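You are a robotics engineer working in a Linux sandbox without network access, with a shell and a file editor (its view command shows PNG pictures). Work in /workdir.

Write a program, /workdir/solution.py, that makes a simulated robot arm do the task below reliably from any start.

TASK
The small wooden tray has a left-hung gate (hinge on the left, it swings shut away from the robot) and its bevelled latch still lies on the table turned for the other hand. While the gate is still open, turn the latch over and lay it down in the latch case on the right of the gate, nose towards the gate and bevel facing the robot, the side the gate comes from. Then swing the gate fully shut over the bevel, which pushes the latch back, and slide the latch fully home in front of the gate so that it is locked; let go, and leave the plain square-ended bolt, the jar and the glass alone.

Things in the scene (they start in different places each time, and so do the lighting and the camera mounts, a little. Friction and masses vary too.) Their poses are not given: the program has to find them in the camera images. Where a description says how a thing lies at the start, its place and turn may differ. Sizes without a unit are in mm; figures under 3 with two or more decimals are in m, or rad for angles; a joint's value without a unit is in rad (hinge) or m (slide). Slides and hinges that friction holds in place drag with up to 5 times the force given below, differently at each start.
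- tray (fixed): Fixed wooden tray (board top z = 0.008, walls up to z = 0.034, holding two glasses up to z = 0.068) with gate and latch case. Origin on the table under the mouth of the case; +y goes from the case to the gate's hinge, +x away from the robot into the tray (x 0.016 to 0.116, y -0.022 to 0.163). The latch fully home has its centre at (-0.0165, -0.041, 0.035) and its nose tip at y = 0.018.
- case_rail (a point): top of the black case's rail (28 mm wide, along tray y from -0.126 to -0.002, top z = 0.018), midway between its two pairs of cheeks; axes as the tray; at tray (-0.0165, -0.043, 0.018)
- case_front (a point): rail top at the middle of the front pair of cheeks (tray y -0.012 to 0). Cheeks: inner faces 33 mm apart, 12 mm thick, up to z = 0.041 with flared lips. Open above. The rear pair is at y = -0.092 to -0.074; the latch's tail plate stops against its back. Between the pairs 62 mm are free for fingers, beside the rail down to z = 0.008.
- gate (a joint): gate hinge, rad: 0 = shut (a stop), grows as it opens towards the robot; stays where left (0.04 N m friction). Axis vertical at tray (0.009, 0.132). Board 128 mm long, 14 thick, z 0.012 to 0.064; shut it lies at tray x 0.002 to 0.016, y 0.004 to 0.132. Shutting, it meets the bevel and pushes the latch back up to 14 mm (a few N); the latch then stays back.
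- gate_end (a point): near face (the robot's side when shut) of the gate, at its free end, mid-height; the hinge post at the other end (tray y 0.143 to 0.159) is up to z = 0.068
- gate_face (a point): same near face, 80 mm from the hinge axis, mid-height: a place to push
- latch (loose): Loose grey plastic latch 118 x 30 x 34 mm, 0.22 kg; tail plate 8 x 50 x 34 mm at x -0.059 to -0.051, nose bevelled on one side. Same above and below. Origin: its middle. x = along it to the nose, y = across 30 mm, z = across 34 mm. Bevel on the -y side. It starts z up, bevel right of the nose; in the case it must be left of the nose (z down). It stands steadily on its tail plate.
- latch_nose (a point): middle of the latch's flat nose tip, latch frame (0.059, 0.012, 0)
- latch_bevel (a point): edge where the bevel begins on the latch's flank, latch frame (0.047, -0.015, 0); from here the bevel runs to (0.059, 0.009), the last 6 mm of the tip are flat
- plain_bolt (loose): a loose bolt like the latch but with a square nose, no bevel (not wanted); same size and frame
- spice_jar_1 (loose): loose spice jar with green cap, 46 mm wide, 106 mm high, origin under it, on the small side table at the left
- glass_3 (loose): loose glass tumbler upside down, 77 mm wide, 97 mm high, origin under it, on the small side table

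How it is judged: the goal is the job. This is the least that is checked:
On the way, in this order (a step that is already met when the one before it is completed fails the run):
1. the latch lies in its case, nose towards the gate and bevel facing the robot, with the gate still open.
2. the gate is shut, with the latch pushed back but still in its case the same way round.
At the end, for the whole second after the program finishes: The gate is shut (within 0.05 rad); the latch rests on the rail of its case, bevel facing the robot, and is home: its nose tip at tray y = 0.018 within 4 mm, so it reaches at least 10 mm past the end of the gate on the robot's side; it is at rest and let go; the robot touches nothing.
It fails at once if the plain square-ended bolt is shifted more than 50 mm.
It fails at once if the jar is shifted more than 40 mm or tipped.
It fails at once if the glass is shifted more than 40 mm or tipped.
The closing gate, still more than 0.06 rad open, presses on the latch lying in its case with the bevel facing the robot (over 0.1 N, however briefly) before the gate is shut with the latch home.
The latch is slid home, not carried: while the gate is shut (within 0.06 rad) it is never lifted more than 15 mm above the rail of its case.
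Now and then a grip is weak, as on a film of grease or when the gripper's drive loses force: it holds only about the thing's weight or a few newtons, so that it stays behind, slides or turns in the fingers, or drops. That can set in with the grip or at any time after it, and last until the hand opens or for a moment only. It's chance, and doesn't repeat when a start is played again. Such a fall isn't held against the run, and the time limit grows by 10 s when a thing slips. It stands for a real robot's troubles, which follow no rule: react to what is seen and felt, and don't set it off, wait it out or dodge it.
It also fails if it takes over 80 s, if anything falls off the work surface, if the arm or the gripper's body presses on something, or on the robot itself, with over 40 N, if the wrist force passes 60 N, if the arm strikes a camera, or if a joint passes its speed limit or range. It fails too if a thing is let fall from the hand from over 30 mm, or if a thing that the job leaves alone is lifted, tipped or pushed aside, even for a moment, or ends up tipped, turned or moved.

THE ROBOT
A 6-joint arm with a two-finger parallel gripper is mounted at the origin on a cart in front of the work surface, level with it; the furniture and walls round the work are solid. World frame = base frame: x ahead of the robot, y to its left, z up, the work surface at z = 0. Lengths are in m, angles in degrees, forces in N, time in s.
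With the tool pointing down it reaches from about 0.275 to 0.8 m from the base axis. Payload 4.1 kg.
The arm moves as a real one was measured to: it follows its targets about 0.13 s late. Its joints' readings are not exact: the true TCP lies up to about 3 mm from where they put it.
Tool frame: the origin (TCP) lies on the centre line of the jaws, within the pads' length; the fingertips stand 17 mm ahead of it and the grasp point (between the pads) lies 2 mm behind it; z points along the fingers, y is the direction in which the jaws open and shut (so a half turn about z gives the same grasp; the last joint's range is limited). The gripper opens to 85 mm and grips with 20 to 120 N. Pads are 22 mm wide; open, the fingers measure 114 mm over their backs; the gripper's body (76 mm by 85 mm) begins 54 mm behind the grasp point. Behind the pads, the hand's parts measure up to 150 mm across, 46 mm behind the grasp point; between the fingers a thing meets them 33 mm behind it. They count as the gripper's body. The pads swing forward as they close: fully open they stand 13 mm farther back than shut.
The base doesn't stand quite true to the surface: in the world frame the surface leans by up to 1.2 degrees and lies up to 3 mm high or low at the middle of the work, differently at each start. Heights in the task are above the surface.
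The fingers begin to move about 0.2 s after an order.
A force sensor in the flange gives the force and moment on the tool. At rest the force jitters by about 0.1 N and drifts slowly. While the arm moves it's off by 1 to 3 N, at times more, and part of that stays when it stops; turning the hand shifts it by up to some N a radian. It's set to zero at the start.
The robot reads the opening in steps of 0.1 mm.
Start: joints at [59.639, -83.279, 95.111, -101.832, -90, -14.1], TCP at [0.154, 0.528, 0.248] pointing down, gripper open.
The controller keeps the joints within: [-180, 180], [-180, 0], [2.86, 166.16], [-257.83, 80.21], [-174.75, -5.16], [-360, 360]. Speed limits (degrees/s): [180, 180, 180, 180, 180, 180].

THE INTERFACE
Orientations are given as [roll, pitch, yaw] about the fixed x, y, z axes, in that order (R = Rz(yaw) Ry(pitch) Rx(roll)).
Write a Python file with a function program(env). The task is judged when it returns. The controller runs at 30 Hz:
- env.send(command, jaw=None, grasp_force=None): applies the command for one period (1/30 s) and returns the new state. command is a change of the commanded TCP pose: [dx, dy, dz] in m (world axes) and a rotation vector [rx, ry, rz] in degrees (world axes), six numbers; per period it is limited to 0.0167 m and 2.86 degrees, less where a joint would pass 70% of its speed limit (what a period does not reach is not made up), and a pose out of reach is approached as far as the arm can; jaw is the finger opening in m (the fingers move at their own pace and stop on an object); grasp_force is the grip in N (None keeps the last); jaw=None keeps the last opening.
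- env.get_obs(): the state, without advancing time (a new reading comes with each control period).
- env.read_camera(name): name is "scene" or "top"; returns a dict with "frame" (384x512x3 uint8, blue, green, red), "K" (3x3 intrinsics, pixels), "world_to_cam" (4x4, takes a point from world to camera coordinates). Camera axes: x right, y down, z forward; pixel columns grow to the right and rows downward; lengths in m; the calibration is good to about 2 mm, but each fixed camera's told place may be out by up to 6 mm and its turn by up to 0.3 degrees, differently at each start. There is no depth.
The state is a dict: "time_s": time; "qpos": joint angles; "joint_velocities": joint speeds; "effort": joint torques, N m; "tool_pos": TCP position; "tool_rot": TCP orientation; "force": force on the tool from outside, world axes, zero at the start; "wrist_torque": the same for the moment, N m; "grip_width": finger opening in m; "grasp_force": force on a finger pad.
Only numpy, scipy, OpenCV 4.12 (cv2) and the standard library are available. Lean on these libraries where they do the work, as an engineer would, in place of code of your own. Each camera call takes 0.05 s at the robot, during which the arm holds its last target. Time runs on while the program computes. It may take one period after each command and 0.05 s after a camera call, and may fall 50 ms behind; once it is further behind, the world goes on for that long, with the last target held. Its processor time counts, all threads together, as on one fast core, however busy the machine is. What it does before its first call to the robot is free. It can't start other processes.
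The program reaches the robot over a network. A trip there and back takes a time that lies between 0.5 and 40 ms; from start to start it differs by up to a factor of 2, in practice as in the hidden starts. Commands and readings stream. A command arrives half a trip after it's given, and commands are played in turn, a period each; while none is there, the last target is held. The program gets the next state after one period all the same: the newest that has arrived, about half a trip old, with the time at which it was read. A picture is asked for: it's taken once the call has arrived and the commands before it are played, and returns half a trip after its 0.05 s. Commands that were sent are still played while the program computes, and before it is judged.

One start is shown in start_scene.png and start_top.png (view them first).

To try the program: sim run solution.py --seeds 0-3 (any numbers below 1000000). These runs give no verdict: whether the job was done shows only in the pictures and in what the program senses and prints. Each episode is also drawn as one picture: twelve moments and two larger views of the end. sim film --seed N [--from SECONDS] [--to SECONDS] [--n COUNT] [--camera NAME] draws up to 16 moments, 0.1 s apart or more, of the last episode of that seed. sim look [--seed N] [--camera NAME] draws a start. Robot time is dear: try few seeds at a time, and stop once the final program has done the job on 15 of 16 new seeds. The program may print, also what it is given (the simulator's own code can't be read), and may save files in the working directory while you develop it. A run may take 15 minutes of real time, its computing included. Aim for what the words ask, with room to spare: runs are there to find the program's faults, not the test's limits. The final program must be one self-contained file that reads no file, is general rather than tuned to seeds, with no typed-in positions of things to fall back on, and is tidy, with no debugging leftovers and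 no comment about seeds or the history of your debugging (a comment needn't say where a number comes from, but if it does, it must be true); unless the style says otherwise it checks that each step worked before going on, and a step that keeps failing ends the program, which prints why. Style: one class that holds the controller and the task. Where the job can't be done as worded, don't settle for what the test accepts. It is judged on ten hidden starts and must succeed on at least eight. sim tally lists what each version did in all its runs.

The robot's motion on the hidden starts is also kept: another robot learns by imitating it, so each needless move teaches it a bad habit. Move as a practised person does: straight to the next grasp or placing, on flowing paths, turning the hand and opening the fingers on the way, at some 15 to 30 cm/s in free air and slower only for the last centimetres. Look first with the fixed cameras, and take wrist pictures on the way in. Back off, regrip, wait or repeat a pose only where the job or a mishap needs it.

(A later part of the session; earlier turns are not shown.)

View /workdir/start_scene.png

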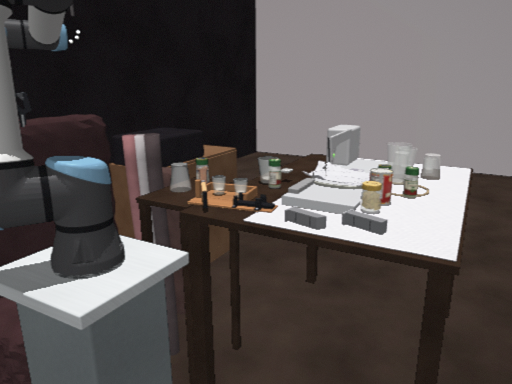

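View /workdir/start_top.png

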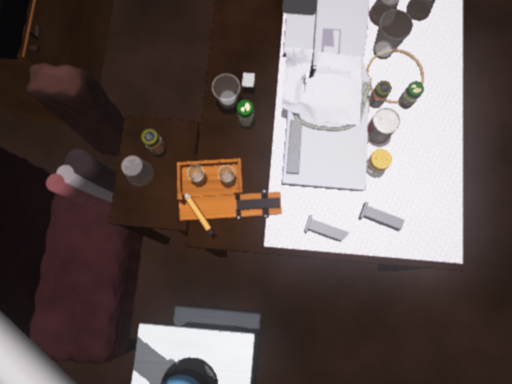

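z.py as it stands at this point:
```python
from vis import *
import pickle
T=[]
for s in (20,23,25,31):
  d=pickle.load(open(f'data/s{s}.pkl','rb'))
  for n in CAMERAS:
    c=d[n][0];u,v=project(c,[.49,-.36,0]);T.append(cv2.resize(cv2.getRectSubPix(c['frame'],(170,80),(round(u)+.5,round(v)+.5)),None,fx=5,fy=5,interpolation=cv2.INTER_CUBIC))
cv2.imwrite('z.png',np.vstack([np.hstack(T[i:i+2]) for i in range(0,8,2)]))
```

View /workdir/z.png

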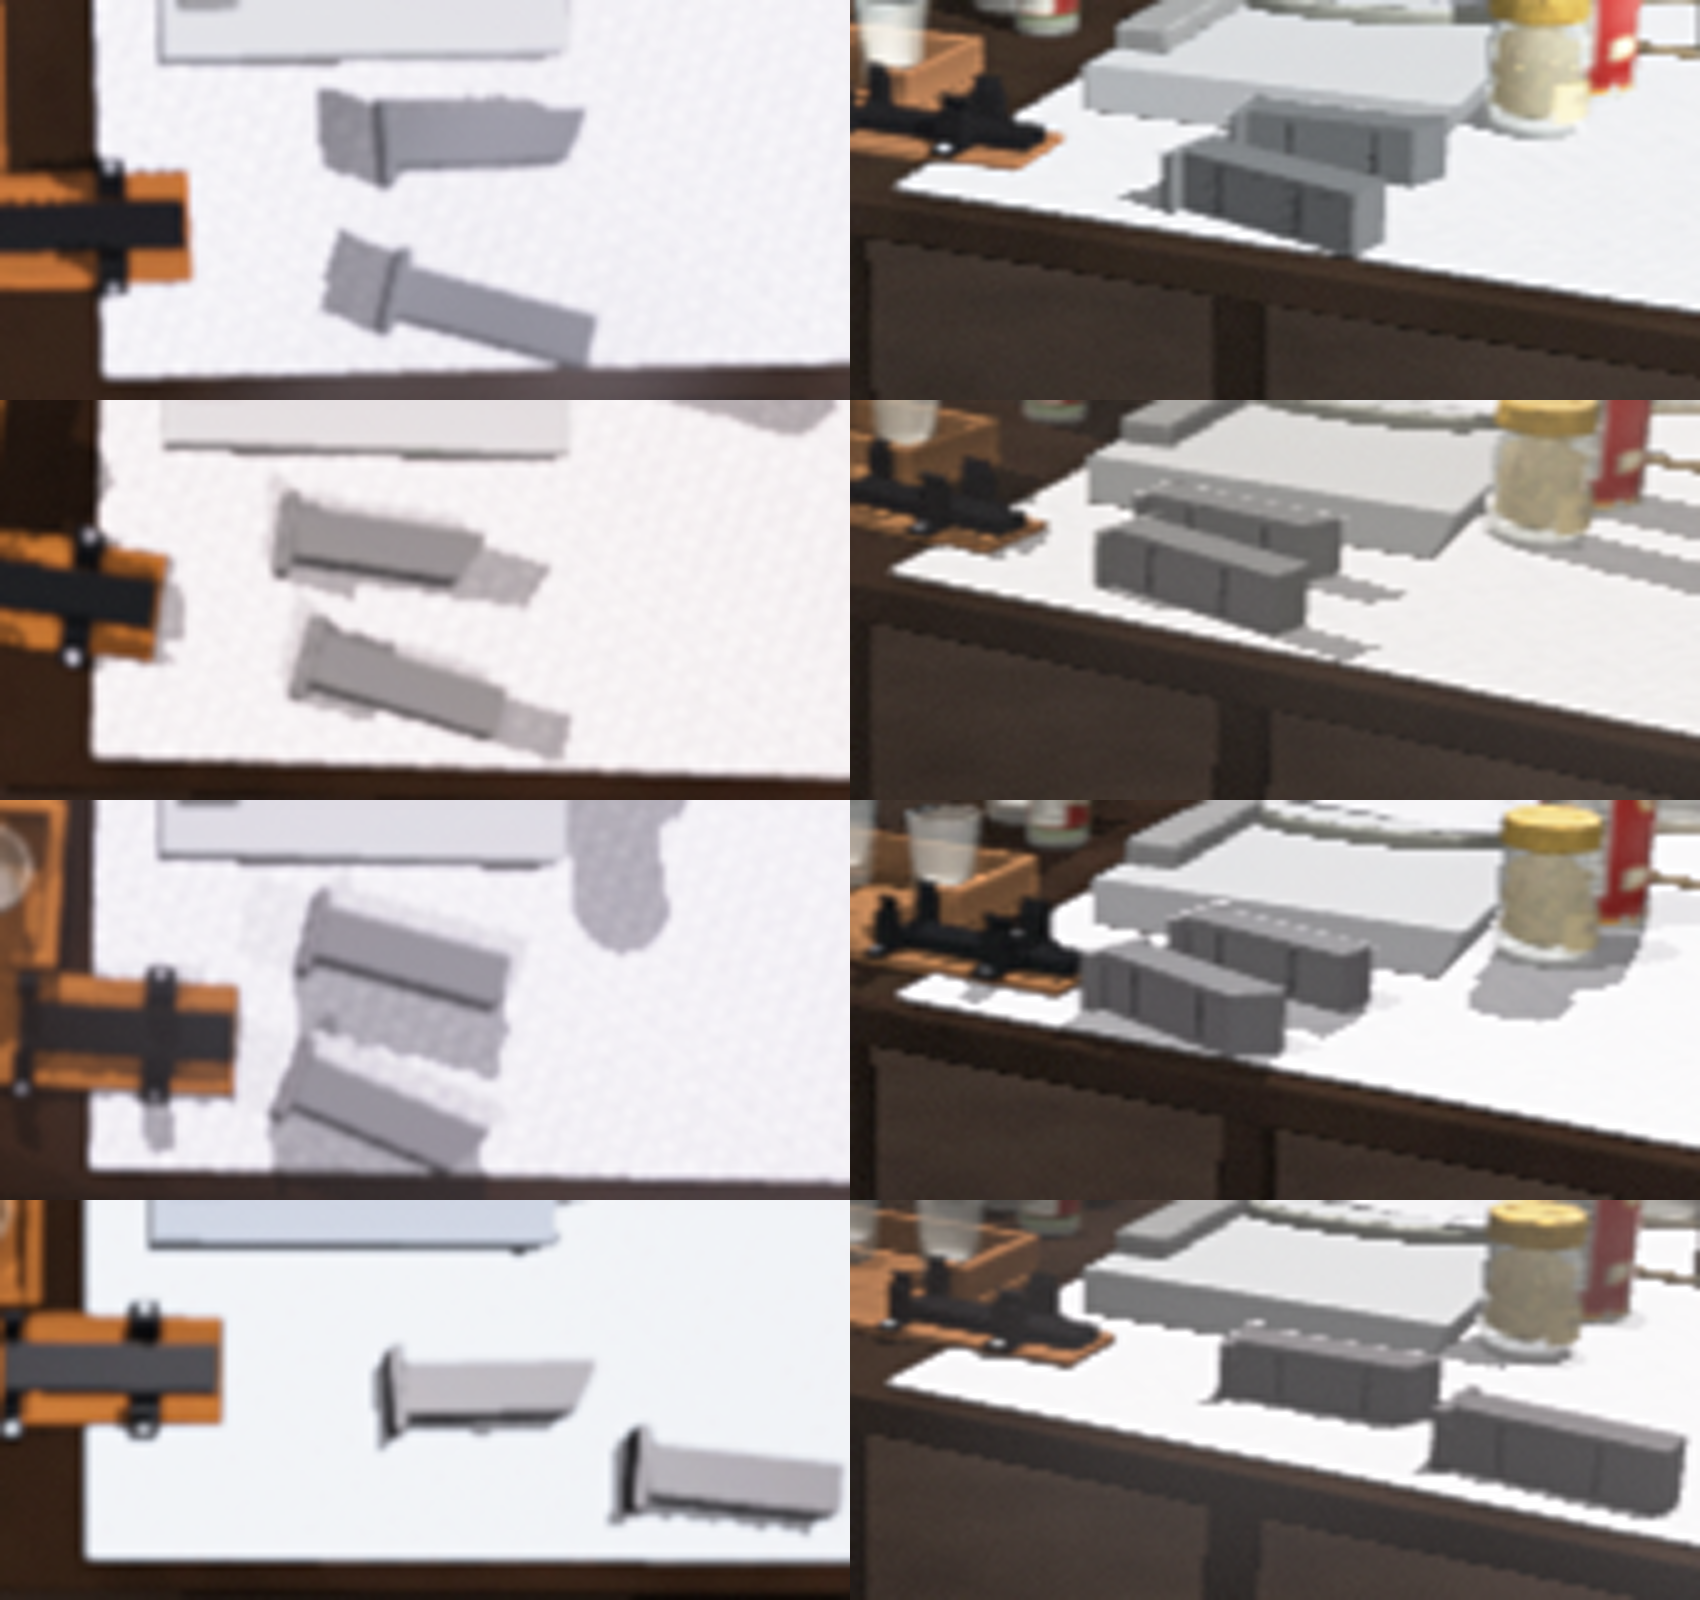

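```bash
cd /workdir; cat > solution.py <<'E'
"""Turn the latch over, lay it in its case, shut the gate and slide the latch home.

The latch is turned over in two quarter turns about the jaw axis and stands on its tail plate in
between. Things are found by drawing their models into both pictures and fitting them. The hand is
fitted the same way, which ties the cameras to the arm. Every contact is made by feel.
"""
from collections import deque
from itertools import product
from types import SimpleNamespace

import cv2
import numpy as np
from scipy.ndimage import convolve1d, distance_transform_edt, map_coordinates
from scipy.spatial.transform import Rotation

MM = 1e-3
X, Y, Z = np.eye(3)
RATE = 30

# Motion: m/s, degrees/s, m, N.
FAST, CARRY, NEAR, CREEP, TURN_RATE = 0.30, 0.22, 0.10, 0.012, 80
OPEN, AJAR, GRIP_FORCE = 0.056, 0.044, 60
LEAN = 32  # degrees by which the hand leans from square to the latch, towards its nose
MAX_TILT = 66
DOWN = np.array([[0., 1, 0], [1, 0, 0], [0, 0, -1]])

# Tray frame.
HOME = np.array([-0.0165, -0.041, 0.035])
IN_CASE = np.array([[0., 1, 0], [1, 0, 0], [0, 0, -1]])
SHORT_OF_HOME = 0.0045  # lets the tail plate pass behind the rear cheeks
HINGE = np.array([0.009, 0.132, 0])

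# Map of the surface within the arm's reach: corner, cell size, cells along x and y.
MAP_CORNER, CELL, MAP_SIZE = np.array([0.25, -0.75]), 0.003, (170, 400)

# A model is a list of convex solids (corners, paint) in drawing order. The paints' colours are
# taken from the picture. From GREY on each face has a shade of its own. IGNORE masks pixels out.
IGNORE, HAND, PAD, BLACK, SHADOW, GREY, WOOD, PALE, PAINTS = 1, 2, 3, 4, 5, 8, 16, 24, 32
FINE = 4  # samples per pixel and axis
BINS = 16  # edge directions


class Mishap(Exception):
    """The latch is not where it should be; it has to be found and taken again."""


class Failure(Exception):
    """The job cannot go on."""


def pose(position=(0, 0, 0), rotation=np.eye(3)):
    frame = np.eye(4)
    frame[:3, :3], frame[:3, 3] = rotation, position
    return frame


def turn(axis, degrees):
    return cv2.Rodrigues(np.radians(float(degrees)) * np.asarray(axis, float))[0]


def apply(frame, points):
    return np.asarray(points) @ frame[:3, :3].T + frame[:3, 3]


def moved(frame, offset):
    return pose(offset) @ frame


def angle_between(a, b):
    return np.degrees(np.arccos(np.clip((np.sum(a[:3, :3] * b[:3, :3]) - 1) / 2, -1, 1)))


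def to_vector(frame):
    """Hand pose as position, tilt from pointing down (2 values) and twist, angles in degrees."""
    axis = np.cross(-Z, frame[:3, 2])
    tilt = axis / (np.linalg.norm(axis) + 1e-12) * np.degrees(np.arccos(np.clip(-frame[2, 2], -1, 1)))
    rest = turn(tilt, -1) @ frame[:3, :3] @ DOWN.T
    return np.r_[frame[:3, 3], tilt[:2], np.degrees(np.arctan2(rest[1, 0], rest[0, 0]))]


def from_vector(v):
    return pose(v[:3], turn((v[3], v[4], 0), 1) @ turn(Z, v[5]) @ DOWN)


def prism(outline, low, high):
    """Corners, in m, of an upright prism given in mm."""
    return np.array([(x, y, z) for z in (low, high) for x, y in outline]) * MM


def box(x0, x1, y0, y1, z0, z1):
    return prism([(x1, y0), (x1, y1), (x0, y1), (x0, y0)], z0, z1)


def cylinder(x, y, radius, low, high):
    angles = np.linspace(0, 2 * np.pi, 16, endpoint=False)
    return prism(np.c_[x + radius * np.cos(angles), y + radius * np.sin(angles)], low, high)


def placed(frame, solids):
    return [(apply(frame, corners), paint) for corners, paint in solids]


def corners_of(solids):
    return np.vstack([corners for corners, paint in solids if paint != IGNORE])


TRAY = [(box(0, 116, -22, 163, 0, 8), WOOD), (box(-49, 16, 0, 163, 0, 8), WOOD),
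        (box(-49, 16, -129, 1, 2, 8), WOOD), (box(107, 116, -22, 163, 8, 34), WOOD),
        (box(16, 116, 154, 163, 8, 34), WOOD), (box(16, 116, -22, -13, 8, 34), WOOD),
        (box(1, 17, 143, 159, 8, 68), WOOD),
        (cylinder(66, 25, 27, 12, 70), IGNORE), (cylinder(66, 108, 27, 12, 70), IGNORE),
        (box(0, 15, -12, 0, 8, 41), BLACK), (box(0, 15, -92, -74, 8, 41), BLACK),
        (box(-30.5, -2.5, -126, -2, 8, 18), BLACK),
        (box(-48, -33, -12, 0, 8, 41), BLACK), (box(-48, -33, -92, -74, 8, 41), BLACK)]
GATE = [(box(-7, 7, -111, 0, 12, 64), PALE), (box(-7, 7, -128, -111, 12, 64), BLACK),
        (box(-8, 8, -8, 8, 60, 68), IGNORE)]


def gate_frame(degrees):
    return pose(HINGE, turn(Z, -degrees))


def latch_model(frame, eye=Z, bevel=12.0):
    body = prism([(59, 9), (59, 15), (-52, 15), (-52, -15), (59 - bevel, -15)], -17, 17)
    solids = [(box(-59, -51, -25, 25, -17, 17), GREY), (body, GREY)]
    return placed(frame, solids if (eye - frame[:3, 3]) @ frame[:3, 0] > -0.051 else solids[::-1])


def latch_edges():
    """Points on the latch's edges, each with its direction and the normals of its two faces."""
    outline = prism([(59, 9), (59, 15), (-51, 15), (-51, 25), (-59, 25), (-59, -25), (-51, -25),
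                     (-51, -15), (47, -15)], 0, 0)[:9]
    sides = np.roll(outline, -1, 0) - outline
    lengths = np.linalg.norm(sides, axis=1)
    along = sides / lengths[:, None]
    normals = np.cross(along, Z)
    rows = []
    for i, corner in enumerate(outline):
        count = int(np.ceil(lengths[i] / (0.014 if lengths[i] > 0.06 else 0.0101)))
        rows += [(corner + sides[i] * (k + 0.5) / count + 0.017 * cap, along[i], normals[i], cap)
                 for k in range(count) for cap in (Z, -Z)]
        if along[i - 1] @ normals[i] > 0.5:
            rows += [(corner + z * Z, Z, normals[i], normals[i - 1]) for z in (-0.011, 0, 0.011)]
    return np.array(rows).transpose(1, 0, 2)


def hand_model(frame, opening, eye=Z):
    """The gripper's solids that lie behind a held thing, seen from `eye`, and those in front."""
    def bar(a, b, radius, half_width):
        along = (b - a) / np.linalg.norm(b - a) * radius
        across = np.array([-along[1], along[0]])
        ends = [a - along, a + across, a - across, b + along, b + across, b - across]
        return np.array([(x, *end) for x in (-half_width, half_width) for end in ends]) * MM, HAND

    y = opening / MM / 2
    link = np.array([y - 5.7, np.sqrt(57.5**2 - (y - 5.7)**2)])
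    swing = np.arctan2(link[1], link[0]) - np.radians(56.7)
    inner, outer = np.array([13.2, -84.1]), np.array([30.6, -90.1])
    knuckle, elbow = inner + link, outer + 31.5 * np.array([np.cos(swing), np.sin(swing)])
    heel, z = knuckle + (17.7, -6.7), knuckle[1] + 4
    finger = [bar(inner, knuckle, 7, 12.5), (box(-11, 11, y, y + 1.4, z, z + 39.5), HAND),
              (box(-11, 11, y + 1.4, y + 6.2, z, z + 39.5), PAD),
              (box(-6.6, 6.6, y + 6.2, y + 14.5, z, z + 33), HAND),
              bar(outer, elbow, 4.5, 5), bar(elbow, heel, 6.5, 12.5), bar(heel, knuckle, 6.5, 9)]
    palm = np.vstack([box(-18, 18, -30, 30, -112, -100), box(-10.5, 10.5, -41.5, 41.5, -100, -90),
                      box(-18, 18, -22.5, 22.5, -100, -61.5)])
    body = [(cylinder(0, 0, 37.5, -150, -111.5), HAND), (palm, HAND),
            (cylinder(0, 0, 45, -230, -146), IGNORE)]
    far, near = finger, placed(pose(rotation=turn(Z, 180)), finger)
    if (eye - frame[:3, 3]) @ frame[:3, 1] > 0:
        far, near = near, far
    return placed(frame, far[::-1]), placed(frame, near + body)


class LatchJob:
    """Cameras, motion and the task."""

    def __init__(self, env):
        cv2.setNumThreads(1)
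        self.env = env
        self.edges = latch_edges()
        self.cameras = [SimpleNamespace(name=name, blur=blur, offset=np.zeros(2))
                        for name, blur in (("top", 0.7), ("scene", 0.5))]
        self.forces = deque(maxlen=6)
        self.note(env.get_obs())
        self.target = self.tool.copy()
        self.jaw = None
        self.held = None  # the latch's pose in the tool frame while it is gripped
        self.held_width = None
        self.tray = self.tray_sighting = self.gate_angle = self.bolt = self.bolt_sighting = None
        self.latch = self.first_place = self.first_sighting = None

    # ------------------------------------------------------------------ cameras

    def look(self):
        for cam in self.cameras:
            shot = self.env.read_camera(cam.name)
            cam.frame = shot["frame"]
            cam.matrix = shot["K"] @ shot["world_to_cam"][:3]
            cam.eye = np.linalg.inv(shot["world_to_cam"])[:3, 3]
            cam.usable = np.ones(cam.frame.shape[:2], bool)
        self.note(self.env.get_obs())

    @staticmethod
    def project(cam, points):
        p = apply(cam.matrix, points)
        return p[..., :2] / p[..., 2:] + cam.offset

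    def sighting(self, frame, point=np.zeros(3)):
        """A pose kept as the pixels of one of its points, so that it outlasts a camera correction."""
        return [self.project(cam, apply(frame, point)) for cam in self.cameras], frame[:3, :3], point

    def triangulate(self, sighting):
        pixels, rotation, point = sighting
        rows = np.vstack([cam.matrix[:2] - np.outer(pixel - cam.offset, cam.matrix[2])
                          for cam, pixel in zip(self.cameras, pixels)])
        rows[2:] *= 0.4
        position = np.linalg.lstsq(rows[:, :3], -rows[:, 3], rcond=None)[0]
        return pose(position - rotation @ point, rotation)

    def correct_cameras(self, shifts):
        for cam, shift in zip(self.cameras, shifts):
            cam.offset = cam.offset + shift
        self.tray, self.bolt, self.first_place = map(
            self.triangulate, (self.tray_sighting, self.bolt_sighting, self.first_sighting))

    def silhouette(self, cam, solids, margin=0):
        mask = np.zeros(cam.frame.shape[:2], np.uint8)
        for corners, _ in solids:
            cv2.fillConvexPoly(mask, cv2.convexHull(self.project(cam, corners).round().astype(np.int32)), 1)
        return cv2.dilate(mask, np.ones((2 * margin + 1,) * 2, np.uint8))

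    def plan_view(self, image, height):
        """A picture of the top camera laid onto the map."""
        cam = self.cameras[0]
        grid = np.array([[CELL, 0, MAP_CORNER[0]], [0, CELL, MAP_CORNER[1]], [0, 0, height], [0, 0, 1]])
        warp = cam.matrix @ grid
        warp[:2] += np.outer(cam.offset, warp[2])
        return cv2.warpPerspective(image.astype(np.float32), warp, MAP_SIZE,
                                   flags=cv2.INTER_LINEAR | cv2.WARP_INVERSE_MAP)

    # ------------------------------------------------------------------ model fitting

    def draw(self, cam, solids, origin, size):
        """The paint of each subpixel in a window."""
        canvas = np.zeros((size[1] * FINE, size[0] * FINE), np.uint8)
        pixels = (self.project(cam, np.vstack([c for c, _ in solids])) - origin + 0.5) * FINE - 0.5
        for corners, paint in solids:
            p, pixels = pixels[:len(corners)], pixels[len(corners):]
            # Drawn half a sample smaller, because the fill includes its border.
            p = (16 * p - 7 * np.sign(p - p.sum(0) / len(p))).astype(np.int32)
            if paint < GREY:
                cv2.fillConvexPoly(canvas, cv2.convexHull(p), paint, shift=4)
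                continue
            n = len(p) // 2
            faces = [p[[i, (i + 1) % n, (i + 1) % n + n, i + n]] for i in range(n)]
            for shade, face in zip([*range(n), 6, 7], faces + [p[n - 1::-1].copy(), p[n:]]):
                if cv2.contourArea(face, True) < 0:
                    cv2.fillConvexPoly(canvas, face, paint + shade, shift=4)
        return canvas

    def compare(self, cam, solids, variants, shift):
        """Robust normal equations and cost of a model against one picture, in linear light.

        The unknowns are one step per pair of variants, then the picture's shift in pixels.
        """
        pixels = self.project(cam, corners_of(solids)) + shift
        limit = np.array(cam.frame.shape[1::-1])
        low = np.clip(pixels.min(0).astype(int) - 6, 0, limit - 12)
        high = np.clip(pixels.max(0).astype(int) + 8, low + 12, limit)
        size, window = tuple(high - low), np.s_[low[1]:high[1], low[0]:high[0]]
        image = cam.frame[window].astype(np.float32)**2 / 255
        empty = cam.empty[window].astype(np.float32)**2 / 255 + 1

        def soften(fine):
            coarse = cv2.resize(fine, size, interpolation=cv2.INTER_AREA)
            return cv2.GaussianBlur(coarse.astype(np.float32), (5, 5), cam.blur)

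        def spread(values):
            return cv2.GaussianBlur(values, (0, 0), 1.3) + 0.01 * cv2.blur(values, (15, 15)) + 1e-3

        labels = self.draw(cam, solids, low - shift, size)
        paints = np.flatnonzero(cv2.calcHist([labels], [0], None, [PAINTS], [0, PAINTS]))
        cover = {k: soften(cv2.compare(labels, int(k), cv2.CMP_EQ)) / 255 for k in paints if k}
        valid = (cover.pop(IGNORE, 0) < 0.05) & cam.usable[window]
        if not cover:
            return 0, 0, np.inf
        share = np.stack(list(cover.values()), -1)
        inside = share.sum(-1, keepdims=True)
        outside = valid[..., None] & (inside < 0.004)
        # The empty scene, relit to match the pixels round the model.
        background = empty * spread(image * outside) / spread(empty * outside)
        own = (image - (1 - inside) * background).reshape(-1, 3)
        share = share.reshape(len(own), -1)
        valid = valid.ravel() & ~outside.ravel()
        gain = valid * 64 / (cv2.blur(image, (3, 3)).mean(2).ravel() + 10)
        mean = image.reshape(-1, 3)[valid].sum(0) / max(valid.sum(), 1)
        weight = gain
        for _ in range(3):
            weighted = share.T * weight
            colours = np.linalg.solve(weighted @ share + 0.05 * np.eye(len(cover)),
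                                      weighted @ own + 0.05 * mean).clip(0, 255)
            error = own - share @ colours
            misfit = (error**2).mean(1) * gain / 18**2
            weight = gain / (1 + misfit)
        palette = np.zeros((PAINTS, 4), np.uint8)
        palette[list(cover)] = np.c_[colours, np.full(len(cover), 255)]
        palette = palette.view(np.uint32).ravel()

        def picture(drawn):
            soft = soften(palette.take(drawn).view(np.uint8).reshape(*drawn.shape, 4))
            return (soft[..., :3] - soft[..., 3:] / 255 * background).ravel()

        slopes = [picture(self.draw(cam, more, low - shift, size))
                  - picture(self.draw(cam, less, low - shift, size)) for more, less in variants]
        slopes += [FINE * (picture(np.roll(labels, 1, axis)) - picture(np.roll(labels, -1, axis)))
                   for axis in (1, 0)]
        slopes = np.array(slopes) / 2
        weighted = slopes * np.repeat(weight, 3).astype(np.float32) / 25**2
        return weighted @ slopes.T, weighted @ error.ravel(), np.log1p(misfit).sum() / max(valid.sum(), 1)

    def fit(self, model, start, step, spread, shift_spread, rounds=8):
        """Fit model(values, eye) and a shift of each picture. Returns values, shifts and cost."""
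        n = len(start)
        start, step = np.array(start, float), np.array(step, float)
        prior = 1 / np.r_[np.array(spread) / step, np.repeat(shift_spread, 2)]**2
        state = np.zeros(n + 4)
        for _ in range(rounds):
            values = start + state[:n] * step
            normal, gradient, cost = np.diag(prior), -prior * state, 0
            for i, cam in enumerate(self.cameras):
                used = np.array([*range(n), n + 2 * i, n + 2 * i + 1])
                variants = [(model(values + d, cam.eye), model(values - d, cam.eye)) for d in np.diag(step)]
                a, b, c = self.compare(cam, model(values, cam.eye), variants, state[used[-2:]])
                normal[np.ix_(used, used)] += a
                gradient[used] += b
                cost += c / 2
            change = np.linalg.solve(normal, gradient)
            state += np.clip(1.3 * change, -3, 3)
            if np.abs(np.r_[change[:n], 3 * change[n:]]).max() < 0.2:
                break
        return start + state[:n] * step, state[n:].reshape(2, 2), cost

    def trace_edges(self, cam, novelty):
        """Keep the strength of edges by direction: BINS maps with a sign, then BINS without."""
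        gx, gy = (cv2.Sobel(novelty, cv2.CV_32F, *order, scale=1 / 8) for order in ((1, 0), (0, 1)))
        scale = cam.usable / (cv2.magnitude(gx, gy) + 4)
        gx, gy = gx * scale, gy * scale
        half = BINS // 2
        cam.edges = np.empty((BINS + half, *novelty.shape), np.float32)
        for k in range(half):
            c, s = np.cos(k * np.pi / half), np.sin(k * np.pi / half)
            along, across = cv2.addWeighted(gx, c, gy, s, 0), np.abs(cv2.addWeighted(gx, s, gy, -c, 0))
            for index, strength in ((k, along - across), (k + half, -along - across)):
                cam.edges[index] = cv2.GaussianBlur(np.maximum(strength, 0), (3, 3), 0.7)
            cam.edges[BINS + k] = cam.edges[k] + cam.edges[k + half]

    def edge_scores(self, rotation, centres):
        """How well both pictures' edges bear out the latch, so turned, at each of the centres."""
        points, along, one, other = self.edges @ rotation.T
        middle, total = centres.mean(0), 1
        for cam in self.cameras:
            sees_one, sees_other = one @ (cam.eye - middle) > 0, other @ (cam.eye - middle) > 0
            seen = sees_one | sees_other
            origin = self.project(cam, middle)
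            normal = (self.project(cam, middle + MM * along) - origin) @ [[0, 1], [-1, 0]]
            outward = self.project(cam, middle + MM * (one + other)) - origin
            normal *= -np.sign((normal * outward).sum(1, keepdims=True))
            bins = np.round(np.arctan2(normal[:, 1], normal[:, 0]) / (2 * np.pi) * BINS).astype(int) % BINS
            bins = np.where(sees_one & sees_other, BINS + bins % (BINS // 2), bins)[seen]
            u, v, w = (apply(cam.matrix, centres).T.astype(np.float32)[:, :, None]
                       + (cam.matrix[:, :3] @ points[seen].T).astype(np.float32)[:, None])
            du, dv = (cam.offset + 0.5).astype(np.float32)
            _, rows, columns = cam.edges.shape
            index = (bins * rows + (v / w + dv).astype(int)) * columns + (u / w + du).astype(int)
            total = total * cam.edges.take(index, mode="clip").mean(1)
        return np.sqrt(total)

    def search(self, rotations, centres):
        """The best score, and the latch pose that has it, among all rotations at all centres."""
        best = 0, np.eye(4)
        for rotation in rotations if len(centres) else ():
            scores = self.edge_scores(rotation, centres)
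            if scores.max() > best[0]:
                best = scores.max(), pose(centres[scores.argmax()], rotation)
        return best

    def search_near(self, frame, axis=Z):
        offsets = 0.002 * np.array(list(product(range(-3, 4), repeat=3)))
        return self.search([turn(axis, a) @ frame[:3, :3] for a in range(-6, 7, 2)], frame[:3, 3] + offsets)

    def candidates(self, masks, heights):
        """Points at the given heights that fall inside the masks of both cameras."""
        xs, ys = (np.arange(0, n * CELL, 0.005) + corner for n, corner in zip(MAP_SIZE, MAP_CORNER))
        points = np.stack(np.meshgrid(xs, ys, heights), -1).reshape(-1, 3)
        for cam, mask in zip(self.cameras, masks):
            points = points[map_coordinates(mask, self.project(cam, points).T[::-1], order=0) > 0]
        return points

    @staticmethod
    def greyish(frame):
        _, saturation, value = cv2.split(cv2.cvtColor(cv2.blur(frame, (3, 3)), cv2.COLOR_BGR2HSV))
        return (saturation < 90) & (value > 20)

    # ------------------------------------------------------------------ finding things

    def find_tray(self):
        top = self.cameras[0]
        blue, _, red = cv2.split(self.plan_view(top.frame, 0.015))
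        wood = np.clip((red - blue - 35) / 40, 0, 1)
        matches = []
        for yaw in range(-40, 41, 4):
            shape = np.zeros((141, 141), np.float32)
            for corners, paint in placed(pose(rotation=turn(Z, yaw)), TRAY):
                hull = cv2.convexHull(np.round(corners[:, :2] / CELL + 70).astype(np.int32))
                cv2.fillConvexPoly(shape, hull, float(paint == WOOD))
            kernel = (shape - 0.3 * cv2.dilate(shape, np.ones((11, 11)))) / shape.sum()
            _, score, _, cell = cv2.minMaxLoc(cv2.filter2D(wood, -1, kernel, borderType=cv2.BORDER_CONSTANT))
            matches.append((score, *(MAP_CORNER + CELL * np.array(cell)), yaw))
        score, *start = max(matches)
        if score < 0.35:
            raise Failure("the tray is not to be seen")

        def tray(v):
            return pose((v[0], v[1], 0), turn(Z, v[2]))

        def paleness(angle):
            ridge = apply(tray(start) @ gate_frame(angle), [(0, -r * MM, 0.064) for r in range(30, 110, 5)])
            return map_coordinates(top.frame[..., 1], self.project(top, ridge).T[::-1], order=1).mean()

        values, shifts, _ = self.fit(
            lambda v, eye: placed(tray(v), TRAY + placed(gate_frame(v[3]), GATE)),
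            [*start, max(range(110), key=paleness)], [MM, MM, 0.6, 0.8], [0.02, 0.02, 10, 10], (0.01, 4), 12)
        self.cameras[1].offset = shifts[1]
        self.tray, self.gate_angle = tray(values), values[3]
        self.tray_sighting = self.sighting(self.tray, HOME)

    def find_bolts(self):
        """Rough poses of the two grey bars, the farther one first."""
        masks = []
        for cam in self.cameras:
            grey = cv2.cvtColor(cam.frame, cv2.COLOR_BGR2GRAY)
            self.trace_edges(cam, 255 - grey)
            dip = cv2.morphologyEx(grey, cv2.MORPH_BLACKHAT, np.ones((1, 121), np.uint8)) > 12
            mask = dip & self.greyish(cam.frame) & (self.silhouette(cam, placed(self.tray, TRAY)) == 0)
            masks.append(cv2.erode(mask.astype(np.uint8), np.ones((5, 5), np.uint8)))
        centres = self.candidates(masks, (0.011, 0.017, 0.023))
        found = []
        for _ in range(2):
            score, frame = self.search_near(self.search([turn(Z, a) for a in range(0, 360, 8)], centres)[1])
            if score < 0.2:
                raise Failure("the latch and the plain bolt are not both to be seen")
            found.append(frame)
            local = np.abs(apply(np.linalg.inv(frame), centres))
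            centres = centres[(local[:, 0] > 0.1) | (local[:, 1] > 0.04)]
        return sorted(found, key=lambda frame: -frame[0, 3])

    @staticmethod
    def shadows(solids, slant):
        return [(c + (c[:, 2:] - c[0, 2]) * (*slant, -1), SHADOW) for c, _ in solids]

    def find_light(self, solids):
        """How far shadows fall along x and y per unit of height."""
        top = self.cameras[0]
        grey = cv2.cvtColor(top.frame, cv2.COLOR_BGR2GRAY).astype(np.float32)
        dark = np.percentile(grey[self.silhouette(top, solids, 12) > 0], 80) - 8 - grey
        free = ((self.silhouette(top, solids) == 0) & top.usable).astype(np.uint8)

        def evidence(slant):
            mask = self.silhouette(top, self.shadows(solids, slant)) & free
            return cv2.mean(dark, mask)[0] * np.sqrt(cv2.countNonZero(mask))

        return max(product(np.arange(-1.8, 1.9, 0.2), repeat=2), key=evidence)

    def survey(self):
        """Find everything, and tell the latch from the plain bolt by the depth of its bevel."""
        self.look()
        for cam in self.cameras:
            cam.empty = np.full_like(cam.frame, 200)
        self.find_tray()
        rough = self.find_bolts()
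        for cam in self.cameras:
            blue, green, red = cv2.split(cv2.blur(cam.frame, (3, 3)).astype(np.float32))
            bare_table = ((red > 1.15 * blue + 3) & (green < 110)).astype(np.uint8)
            cam.usable = cv2.dilate(bare_table, np.ones((5, 5), np.uint8)) == 0

        def bars(v):
            return [(pose(q[:3], turn(Z, q[3])), q[4]) for q in v[:10].reshape(2, 5)]

        def model(v, eye):
            solids = [solid for frame, bevel in bars(v) for solid in latch_model(frame, eye, bevel)]
            return self.shadows(solids, v[10:]) + solids

        start = [(*f[:3, 3], np.degrees(np.arctan2(f[1, 0], f[0, 0])), 6) for f in rough]
        light = self.find_light(latch_model(rough[0]) + latch_model(rough[1]))
        values, shifts, _ = self.fit(model, [*start[0], *start[1], *light], [MM, MM, MM, 1, 2] * 2 + [0.04] * 2,
                                     [0.02, 0.02, 0.003, 10, 10] * 2 + [0.3] * 2, (0.01, 2), 10)
        (bolt, blunt), (latch, bevel) = sorted(bars(values), key=lambda bar: bar[1])
        print(f"gate open by {self.gate_angle:.0f} degrees; bevels of {bevel:.1f} and {blunt:.1f} mm")
        if bevel - blunt < 3:
            raise Failure("the latch cannot be told from the plain bolt")
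        self.cameras[1].offset = self.cameras[1].offset + shifts[1]
        self.bolt_sighting, self.first_sighting = self.sighting(bolt), self.sighting(latch)
        for cam in self.cameras:
            solids = latch_model(latch)
            mask = self.silhouette(cam, solids + self.shadows(solids, values[10:]), 2)
            mask &= self.silhouette(cam, solids, 1) | (cam.usable & ~self.silhouette(cam, latch_model(bolt)))
            cam.empty = cv2.inpaint(cam.frame, mask, 3, cv2.INPAINT_NS)
        self.correct_cameras([-cam.offset for cam in self.cameras])
        self.latch = self.first_place

    def sight_hand(self):
        """Correct the cameras on the empty hand, and with them the places of all things."""
        self.look()
        latch = self.sighting(self.latch)
        for cam in self.cameras:
            cam.usable = self.silhouette(cam, latch_model(self.latch), 1) == 0
        _, shifts, cost = self.fit(lambda v, eye: sum(hand_model(self.tool, self.width, eye), []),
                                   [], [], [], (4, 4), 12)
        if cost > 0.9:
            raise Failure("the hand is not seen where the arm puts it")
        self.correct_cameras(shifts)
        self.latch = self.triangulate(latch)

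    def look_for_changes(self):
        """Take pictures and trace what the empty scene lacks. Returns masks of new grey things."""
        self.look()
        hand = sum(hand_model(self.tool, self.width), [])
        masks = []
        for cam in self.cameras:
            novelty = cv2.cvtColor(cv2.absdiff(cam.frame, cam.empty), cv2.COLOR_BGR2GRAY)
            cam.usable = self.silhouette(cam, hand, 1) == 0
            self.trace_edges(cam, novelty)
            masks.append(((novelty > 10) & self.greyish(cam.frame)).astype(np.uint8))
            cam.usable[:] = True
        return masks

    def sight_held_latch(self):
        """Measure how the latch sits between the fingers, and correct the cameras on both."""
        self.look_for_changes()
        expected = self.tool @ self.held
        jaw_axis = self.tool[:3, 1]
        slides = 0.004 * np.array([(a, 0, b) for a in range(-15, 16) for b in range(-8, 17)])
        score, found = self.search([turn(jaw_axis, a) @ expected[:3, :3] for a in range(-120, 121, 8)],
                                   apply(self.tool, slides))
        if score > 1.15 * self.search_near(expected, jaw_axis)[0]:
            self.held = np.linalg.inv(self.tool) @ found
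        hands = {tuple(cam.eye): hand_model(self.tool, self.width, cam.eye) for cam in self.cameras}

        def held(v):
            return pose(self.held[:3, 3] + (v[0], 0, v[1]), turn(Y, v[2]) @ self.held[:3, :3])

        def model(v, eye):
            behind, before = hands[tuple(eye)]
            return behind + latch_model(self.tool @ held(v), eye) + before

        values, shifts, _ = self.fit(model, [0, 0, 0], [MM, MM, 1], [0.004, 0.004, 3], (1.5, 1.5), 6)
        self.correct_cameras(shifts)
        self.held = held(values * (1, 1, abs(values[2]) > 1.5))

    def find_loose_latch(self):
        """Look for the latch at rest in any way. Returns how well the pictures bear it out."""
        masks = [cv2.erode(mask, np.ones((3, 3), np.uint8)) for mask in self.look_for_changes()]
        floor = self.floor_height(self.latch[:3, 3])
        flat = [np.eye(3), turn(X, 180)]
        on_flank = [turn(Y, 5) @ turn(X, roll) for roll in (90, -90)]
        propped = [turn(Y, pitch) @ way for pitch in (-30, -15, 0, 15, 30) for way in flat]
        best = 0, np.eye(4)
        for ways, heights in ((flat + on_flank, [0.018]), ([turn(Y, -90)], [0.059]),
                              (propped, [0.027, 0.035, 0.043, 0.051, 0.059])):
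            if ways is propped and best[0] > 0.45:
                break
            centres = self.candidates(masks, floor + np.array(heights))
            centres = centres[np.linalg.norm(centres[:, :2] - self.latch[:2, 3], axis=1) < 0.2]
            _, frame = self.search([turn(Z, yaw) @ way for way in ways for yaw in range(0, 360, 10)], centres)
            best = max(best, self.search_near(frame), key=lambda match: match[0])
        fits = []
        for roll in (0, 90, 180, 270):
            def latch(v, start=best[1] @ pose(rotation=turn(X, roll))):
                return pose(start[:3, 3] + v[:3], turn(v[3:], 1) @ start[:3, :3])

            def model(v, eye):
                return latch_model(latch(v), eye) + [(c, IGNORE) for c, _ in sum(hand, [])]

            hand = hand_model(self.tool, self.width)
            values, _, cost = self.fit(model, np.zeros(6), [MM] * 3 + [2, 2, 1], [0.005] * 3 + [2, 2, 5], (0.2, 0.2), 6)
            fits.append((cost, latch(values)))
        frame = min(fits, key=lambda fit: fit[0])[1]
        return self.edge_scores(frame[:3, :3], frame[None, :3, 3])[0], frame

    # ------------------------------------------------------------------ free space

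    def floor_height(self, point):
        """Height of the surface, from the things that rest on it."""
        known = np.array([apply(self.tray, HOME * (1, 1, 0)), self.bolt[:3, 3] - 0.017 * Z,
                          self.first_place[:3, 3] - 0.017 * Z])
        rows = np.r_[np.c_[known[:, :2] - point[:2], np.ones(3)], 0.08 * np.eye(2, 3)]
        return np.linalg.lstsq(rows, np.r_[known[:, 2], 0, 0], rcond=None)[0][2]

    def obstacle_map(self):
        """The height of the tray, its gate and the plain bolt in each cell, -1 where there is none."""
        heights = np.full(MAP_SIZE[::-1], -1, np.float32)
        solids = placed(self.tray, TRAY + placed(gate_frame(self.gate_angle), GATE)) + latch_model(self.bolt, bevel=0)
        for corners, _ in sorted(solids, key=lambda solid: solid[0][-1, 2]):
            cells = np.round((corners[:, :2] - MAP_CORNER) / CELL).astype(np.int32)
            cv2.fillConvexPoly(heights, cv2.convexHull(cells), float(corners[-1, 2]))
        return heights

    @staticmethod
    def on_map(grid, points):
        return map_coordinates(grid, ((points[:, :2] - MAP_CORNER) / CELL).T[::-1], order=0, mode="nearest")

    def free_spot(self, rotation):
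        """Where to put the latch down, so turned: between where the bars lay and the case."""
        room = distance_transform_edt(self.obstacle_map() < -0.5) * CELL
        bright = self.plan_view(self.cameras[0].empty[..., 0], 0) > 90
        inland = distance_transform_edt(bright | (room < 0.015)) * CELL
        case = apply(self.tray, HOME)
        a, b, c = self.first_place[:3, 3], self.bolt[:3, 3], case
        shape = np.vstack([self.edges[0], np.zeros(3)]) @ rotation.T

        def cost(spot):
            cramped = max(0.05 - self.on_map(room, spot + shape).min(), 0)
            exposed = max(0.05 - self.on_map(inland, spot + shape).min(), 0)
            far = max(np.hypot(*spot[:2]) - 0.62, 0)
            way = 1.3 * np.linalg.norm(spot - self.tool[:3, 3]) + np.linalg.norm(spot - case)
            return 400 * cramped**2 + 100 * exposed**2 + 5 * far + way

        spot = min((a + s * (b - a) + t * (c - a) for s, t in product(np.arange(0, 0.8, 0.06), repeat=2)
                    if s + t <= 1), key=cost)
        return pose((*spot[:2], self.floor_height(spot) - shape[:, 2].min()), rotation)

    # ------------------------------------------------------------------ motion

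    def note(self, state):
        self.state, self.width = state, state["grip_width"]
        self.tool = pose(state["tool_pos"], Rotation.from_euler("xyz", state["tool_rot"], degrees=True).as_matrix())
        self.forces.append(np.array(state["force"]))

    def step(self, target):
        """Command a pose for one period, and watch the grip."""
        spin = Rotation.from_matrix(target[:3, :3] @ self.target[:3, :3].T).as_rotvec(degrees=True)
        command = np.r_[target[:3, 3] - self.target[:3, 3], spin]
        self.note(self.env.send(command, jaw=self.jaw, grasp_force=GRIP_FORCE))
        self.target = target
        if self.held is not None:
            self.latch = self.tool @ self.held
            if self.width < self.held_width - 0.005:
                self.held = None
                raise Mishap("the latch slipped out of the fingers")

    def move(self, *legs, limit=25):
        """Flow through legs (pose, speed[, opening on that leg]). False if a force stopped it."""
        samples, openings = [to_vector(self.target)], [self.jaw]
        for goal, speed, *opening in legs:
            start, end = samples[-1], to_vector(goal)
            end[5] = min((t for t in end[5] + np.array([-360, 0, 360]) if abs(t) < 200),
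                         key=lambda t: abs(t - start[5]))
            seconds = max(np.linalg.norm((end - start)[:3]) / speed, np.linalg.norm((end - start)[3:]) / TURN_RATE)
            count = max(int(np.ceil(seconds * RATE)), 1)
            samples += list(np.linspace(start, end, count + 1)[1:])
            openings += (opening or openings[-1:]) * count
        window = np.hanning(11)
        path = convolve1d(np.pad(samples, ((3, 4), (0, 0)), "edge"), window / window.sum(), axis=0, mode="nearest")
        rest = np.mean(self.forces, 0)
        for vector, self.jaw in zip(path, openings[:1] * 7 + openings):
            self.step(from_vector(vector))
            if np.linalg.norm(self.forces[-1] - rest) > limit:
                self.yield_to_contact()
                return False
        return True

    def travel(self, *legs):
        if not self.move(*legs):
            raise Mishap("the hand met something on its way")

    def yield_to_contact(self):
        """Take back the part of the command that the arm has not yet followed."""
        start, end = to_vector(self.target), to_vector(self.tool)
        end[5] = start[5] + (end[5] - start[5] + 180) % 360 - 180
        count = int(max(np.linalg.norm((end - start)[:3]) / 0.015, np.linalg.norm((end - start)[3:]) / 2.5)) + 1
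        for vector in np.linspace(start, end, count + 1)[1:]:
            self.step(from_vector(vector))

    def settle(self):
        """Let the arm catch up in free air; make up for what the controller has cut off."""
        goal = self.target
        for _ in range(3):
            for _ in range(12):
                if np.linalg.norm(self.tool[:3, 3] - goal[:3, 3]) < 0.0012 and angle_between(self.tool, goal) < 0.5:
                    return
                self.step(goal)
            self.target = self.tool.copy()
            self.travel((goal, NEAR))
        raise Failure("the arm cannot reach the pose that the job needs")

    def feel(self, direction, expected, beyond, force, speed, give=None):
        """Advance until `force` resists, creeping from just before the expected distance.

        Along `give` the hand yields to side forces. Returns how far past the expected distance the
        contact came, or None if there was none within `beyond`.
        """
        start, rest = self.target[:3, 3], np.mean(self.forces, 0)
        gone = pace = 0
        waited = 0
        while waited < 5:
            pace = min(pace + 0.015, speed, CREEP + 6 * max(expected - 0.002 - gone, 0))
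            advance = min(pace / RATE, expected + beyond - gone)
            gone += advance
            waited += advance < 1e-9
            offset = advance * direction
            if give is not None:
                side = (self.forces[-1] - rest) @ give
                offset = offset + give * np.sign(side) * np.clip(abs(side) - 2, 0, 8) * 0.05 * MM
            self.step(moved(self.target, offset))
            if (rest - self.forces[-1]) @ direction > force:
                reached = (self.tool[:3, 3] - start) @ direction
                self.step(moved(self.target, (reached - gone) * direction))
                return reached - expected
        return None

    def grip(self, thickness):
        self.jaw = 0.0
        widths = deque(maxlen=3)
        for count in range(45):
            self.step(self.target)
            widths.append(self.width)
            if count > 9 and np.ptp(widths) < 0.0003:
                break
        if abs(self.width - thickness) > 0.003:
            raise Mishap(f"the fingers shut to {self.width / MM:.0f} mm")
        self.held, self.held_width = np.linalg.inv(self.tool) @ self.latch, self.width
        self.held[1, 3] = 0

    def release(self, opening):
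        self.held, self.jaw = None, opening
        free = min(self.width + 0.008, opening - 0.002)
        for _ in range(30):
            if self.width >= free:
                return
            self.step(self.target)
        raise Failure("the fingers do not open")

    # ------------------------------------------------------------------ the task

    def standing(self):
        return self.latch[2, 0] > 0.9

    def choose_grasp(self):
        """The grasp that can lay the latch in its case if it is within reach, else one to stand it up."""
        options = []
        for side in (Z, -Z, Y, -Y):
            jaw_axis = np.cross(side, X)
            ahead = turn(jaw_axis, -LEAN) @ side
            place = 0.002 * ahead - (0.006 if self.standing() else 0.010) * side
            grasp = min((self.latch @ pose(place, np.c_[np.cross(y, ahead), y, ahead]) for y in (jaw_axis, -jaw_axis)),
                        key=lambda frame: abs(to_vector(frame)[5]))
            wrist = apply(grasp, -0.26 * Z)
            if -grasp[2, 2] > np.cos(np.radians(MAX_TILT)) and abs(grasp[2, 1]) < 0.6 and grasp[0, 2] > -0.6 \
                    and 0.25 < np.hypot(*wrist[:2]) < 0.87:
                options.append((grasp, 0.030 if side[2] else 0.034))
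        if not options:
            raise Failure("the latch lies where the hand cannot take it")
        return options[0]

    def choose_opening(self, grasp, thickness):
        """An opening that shares the room between the latch and whatever lies beside it."""
        room = distance_transform_edt(self.obstacle_map() < grasp[2, 3] - 0.02) * CELL

        def clearance(opening):
            back = opening / MM / 2 + 14.5
            return min(self.on_map(room, apply(grasp, box(-11, 11, -back, back, -15, 17))).min() - 0.003,
                       (opening - thickness) / 2)

        return max(thickness + np.arange(0.008, 0.027, 0.002), key=clearance)

    def pick_up(self):
        """Come in over the latch, correct the aim on the way and grip it."""
        grasp, thickness = self.choose_grasp()
        opening = self.choose_opening(grasp, thickness)
        back = -0.05 * grasp[:3, 2] if self.standing() else 0.045 * Z
        hover = moved(grasp, back)
        here, there = to_vector(self.target), to_vector(hover)
        legs = [(hover, CARRY, opening)]
        if np.linalg.norm((here - there)[:2]) > 0.06:
            via = (here + there) / 2
            via[:2] *= max(0.4 / np.hypot(*via[:2]), 1)
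            via[2] = max(via[2] + 0.02, 0.16 if self.standing() else 0.11)
            entry = moved(hover, (0.07 if self.standing() else 0.02) * Z)
            legs = [(from_vector(via), FAST, opening), (entry, FAST)] + legs
        self.travel(*legs)
        self.settle()
        self.sight_hand()
        grasp, thickness = self.choose_grasp()
        self.travel((moved(grasp, 0.75 * back), NEAR), (grasp, NEAR))
        self.grip(thickness)

    def swing_over(self):
        """Swing the open hand over the nose of the standing latch and grip it from the other side."""
        grasp, thickness = self.choose_grasp()
        here, there = to_vector(self.target), to_vector(grasp)
        centre = self.latch[:3, 3]
        if grasp[:3, 1] @ self.target[:3, 1] < 0.98:
            away = moved(self.target, -0.05 * self.target[:3, 2])
            self.travel((away, NEAR), (moved(away, 0.08 * Z), CARRY))
            return self.pick_up()
        legs = []
        for share, out, up in ((0.21, 0.033, 0.026), (0.5, 0.033, 0.038), (0.79, 0.033, 0.026)):
            frame = from_vector(here + share * (there - here))
            legs.append((pose(centre - out * frame[:3, 2] * (1, 1, 0) + up * Z, frame[:3, :3]), CARRY))
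        self.travel(*legs, (grasp, NEAR))
        self.grip(thickness)

    def case_pose(self):
        return self.tray @ pose(HOME - SHORT_OF_HOME * Y, IN_CASE)

    def fits_case(self):
        """Whether the latch, held as it is, can be laid down with the fingers between the cheeks."""
        tool = np.linalg.inv(self.tray) @ self.case_pose() @ np.linalg.inv(self.held)
        if -tool[2, 2] < np.cos(np.radians(LEAN + 12)):
            return False
        fingers = apply(tool, [(x, 0, z) for x in (-0.011, 0.011) for z in np.linspace(-0.03, 0.017, 12)])
        low = fingers[fingers[:, 2] < 0.047]
        return fingers[:, 2].min() > 0.011 and np.all((low[:, 1] > -0.072) & (low[:, 1] < -0.015))

    def resting_rotation(self):
        """How to put the held latch on the table: standing if the hand can, else lying."""
        lying = self.tray[:3, :3] @ IN_CASE
        if abs(self.held[1, 2]) > 0.5:
            others = [lying @ turn(Z, yaw) @ turn(X, roll) for yaw in (0, 180) for roll in (90, -90)]
        else:
            others = [lying, lying @ turn(Y, 180)]
        upright = lying @ turn(Y, 90)
        tool = pose(0.059 * Z, upright) @ np.linalg.inv(self.held)
        if -tool[2, 2] > np.cos(np.radians(MAX_TILT + 6)) and tool[2, 3] > 0.035:
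            return upright
        return min(others, key=lambda way: angle_between(way @ self.held[:3, :3].T, DOWN))

    def carry(self, goal):
        """Take the held latch to a tool pose, no higher than it takes to clear what is on the way."""
        heights = cv2.dilate(self.obstacle_map(), np.ones((7, 7), np.uint8))
        shape = apply(self.held, self.edges[0])
        here, there = to_vector(self.target), to_vector(goal)
        path = np.linspace(here, there, 13)
        needed = []
        for vector in path:
            points = apply(from_vector(vector), shape)
            ground = np.maximum(self.on_map(heights, points), self.floor_height(vector[:3]))
            needed.append(vector[2] + max((ground + 0.016 - points[:, 2]).max(), 0))
        needed = np.maximum(needed, np.r_[needed[1:], 0])
        path[:, 2] = np.minimum(np.maximum.accumulate(needed), np.maximum.accumulate(needed[::-1])[::-1])
        self.travel((from_vector(path[0]), NEAR), *[(from_vector(v), CARRY) for v in path[2:-1:2]], (goal, CARRY))
        self.settle()

    def destination(self):
        """The next resting pose of the held latch, and the height from which it is lowered there."""
        return (self.case_pose(), 0.038) if self.fits_case() else (self.free_spot(self.resting_rotation()), 0.014)

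    def put_down(self):
        """Carry the latch to its next resting place. True if that is the case."""
        for _ in range(3):
            to_case = self.fits_case()
            place, height = self.destination()
            self.carry(moved(place, height * Z) @ np.linalg.inv(self.held))
            self.sight_held_latch()
            if to_case == self.fits_case() and angle_between(self.tool @ self.held, place) < 6:
                break
            print("the latch has moved in the fingers")
        else:
            raise Mishap("the latch keeps turning in the fingers")
        if to_case:
            self.lay_in_case()
        else:
            self.set_on_table(place)
        return to_case

    def set_on_table(self, place):
        place = moved(place, (self.floor_height(place[:3, 3]) - apply(place, self.edges[0])[:, 2].min()) * Z)
        goal = place @ np.linalg.inv(self.held)
        if angle_between(goal, self.target) > 1:
            self.travel((moved(goal, 0.01 * Z), NEAR))
        if self.feel(-Z, self.target[2, 3] - goal[2, 3], 0.007, 4, 0.05) is None:
            print("no table was felt under the latch")
            self.release(OPEN)
            raise Mishap("the latch may have slid in the fingers")
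        self.release(OPEN)

    def lay_in_case(self):
        goal = self.case_pose() @ np.linalg.inv(self.held)
        across, along = self.tray[:3, 0], self.tray[:3, 1]
        for aside, back in ((0, 0), (0, 0.003), (0.003, 0.002), (-0.003, 0.002)):
            self.travel((moved(goal, 0.032 * Z + aside * across - back * along), NEAR))
            miss = self.feel(-Z, 0.032, 0.006, 6, 0.04, give=across)
            if miss is None:
                self.release(AJAR)
                raise Mishap("no rail was felt under the latch")
            if miss > -0.007:
                return self.release(AJAR)
            print("the latch caught on the cheeks")
        raise Mishap("the latch does not go into its case")

    def lies_in_case(self):
        latch = np.linalg.inv(self.tray) @ self.latch
        x, y, z = latch[:3, 3] - HOME
        return angle_between(latch, IN_CASE) < 8 and abs(x) < 0.004 and -0.008 < y < 0.004 and abs(z) < 0.005

    def recover(self):
        """Get the hand free and find the latch again."""
        if self.held is not None:
            place = self.free_spot(self.latch[:3, :3])
            self.carry(moved(place, 0.014 * Z) @ np.linalg.inv(self.held))
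            room = self.target[2, 3] - self.floor_height(place[:3, 3]) - 0.024
            self.feel(-Z, 0.014, max(room - 0.014, 0), 6, 0.05)
        self.release(OPEN)
        self.move((moved(self.target, max(0.15 - self.target[2, 3], 0) * Z), CARRY), limit=35)
        self.settle()
        score, latch = self.find_loose_latch()
        if score < 0.42:
            self.travel((self.tray @ pose((-0.08, 0.19, 0.2), DOWN), FAST))
            self.settle()
            score, latch = self.find_loose_latch()
        if score < 0.15:
            raise Failure("the latch is lost from sight")
        self.latch = latch

    def seat_latch(self):
        """Bring the latch into its case, turned over, from however it lies."""
        for attempt in range(5):
            try:
                if attempt:
                    self.recover()
                    if self.lies_in_case():
                        return
                self.pick_up()
                for _ in range(4):
                    if self.put_down():
                        return
                    if self.standing():
                        self.swing_over()
                    else:
                        self.pick_up()
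            except Mishap as mishap:
                print(f"{self.state['time_s']:.1f} s: {mishap}")
        raise Failure("the latch could not be laid in its case")

    def fingertips_at(self, point):
        """The tool pose, pointing down, that puts the shut fingers' tips at a point of the tray."""
        return min((self.tray @ pose(point + 0.017 * Z, turn(Z, twist) @ DOWN) for twist in (0, 180)),
                   key=lambda frame: angle_between(frame, self.target))

    def shut_gate(self):
        """Push the gate round its hinge with the back of the shut fingers, up to its stop."""
        def pushing(degrees, height=0.04):
            return self.fingertips_at(apply(gate_frame(degrees), (-0.019, -0.083, height)))

        start = self.gate_angle + 13
        clear = pushing(start, 0.082)
        self.travel((moved(self.target, max(clear[2, 3] - 0.012 - self.target[2, 3], 0) * Z), 0.15),
                    (clear, CARRY, 0.0), (pushing(start, 0.046), 0.15),
                    *[(pushing(a), NEAR) for a in np.linspace(start - 6, 22, 5)], (pushing(12), 0.05))
        way = (pushing(0) - self.target)[:3, 3]
        distance = np.linalg.norm(way)
        for force in (12, 22):
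            left = (pushing(0) - self.target)[:3, 3] @ way / distance
            miss = self.feel(way / distance, left, 0.01, force, 0.05)
            if miss is not None and miss > -0.005:
                self.gate_angle = 0
                return
        raise Failure("the gate does not come to its stop")

    def slide_home(self):
        """Push on the tail plate until it meets the rear cheeks. True if it got there."""
        home = np.array([HOME[0], HOME[1] - 0.059 - 0.011, 0.028])
        run_up = 0.026
        away = moved(self.target, -0.006 * self.tray[:3, 0])
        above = self.fingertips_at(home - run_up * Y + 0.042 * Z)
        self.travel((away, NEAR), (moved(away, (above[2, 3] - away[2, 3]) * Z), 0.15), (above, FAST),
                    (self.fingertips_at(home - run_up * Y), 0.15))
        miss = self.feel(self.tray[:3, 1], run_up, 0.008, 10, 0.05)
        away = moved(self.target, -0.008 * self.tray[:3, 1])
        self.travel((away, NEAR), (moved(away, 0.055 * Z), CARRY))
        return miss is not None and miss > -0.005

    def run(self):
        try:
            self.survey()
            self.seat_latch()
            for _ in range(2):
                self.shut_gate()
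                if self.slide_home():
                    print("the gate is shut and the latch is home")
                    return
                print("the latch did not stop at its home")
            raise Failure("the latch does not slide home")
        except (Failure, Mishap) as reason:
            print(f"stopped: {reason}")


def program(env):
    LatchJob(env).run()
E
cat > off.py <<'E'
from solution import *
import pickle,time,sys
np.set_printoptions(precision=3,suppress=True,linewidth=200)
class Env:
    def __init__(s,d): s.d=d
    def get_obs(s): return s.d['obs']
    def read_camera(s,n): return s.d[n][0]
class J(LatchJob):
    def search_near(s,*a):
        r=super().search_near(*a);print('%.2f'%r[0],end=' ');return r
    def candidates(s,*a):
        r=super().candidates(*a);print(len(r),end=' ');return r
    def fit(s,*a):
        r=super().fit(*a);print('c%.2f'%r[2],end=' ');return r
for s in range(48):
    j=J(Env(pickle.load(open(f'data/s{s}.pkl','rb'))));t=time.time();print(s,end=' ')
    try: j.survey()
    except Failure as e: print(e);continue
    t=time.time()-t;g,th=j.choose_grasp();j.tool=g
    b=apply(np.linalg.inv(j.latch)@j.bolt,j.edges[0]);b=b[abs(b[:,0])<.03]
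    print('     ',j.latch[:3,3],j.bolt[:3,3],j.tray[2,3].round(3),j.choose_opening(g,th).round(3),'gap',abs(b[:,1]).min(initial=1).round(3),to_vector(g)[3:],j.free_spot(j.tray[:3,:3]@IN_CASE@turn(Y,90))[:3,3],'%.2fs'%t)
E
OPENBLAS_NUM_THREADS=1 python3 off.py
```

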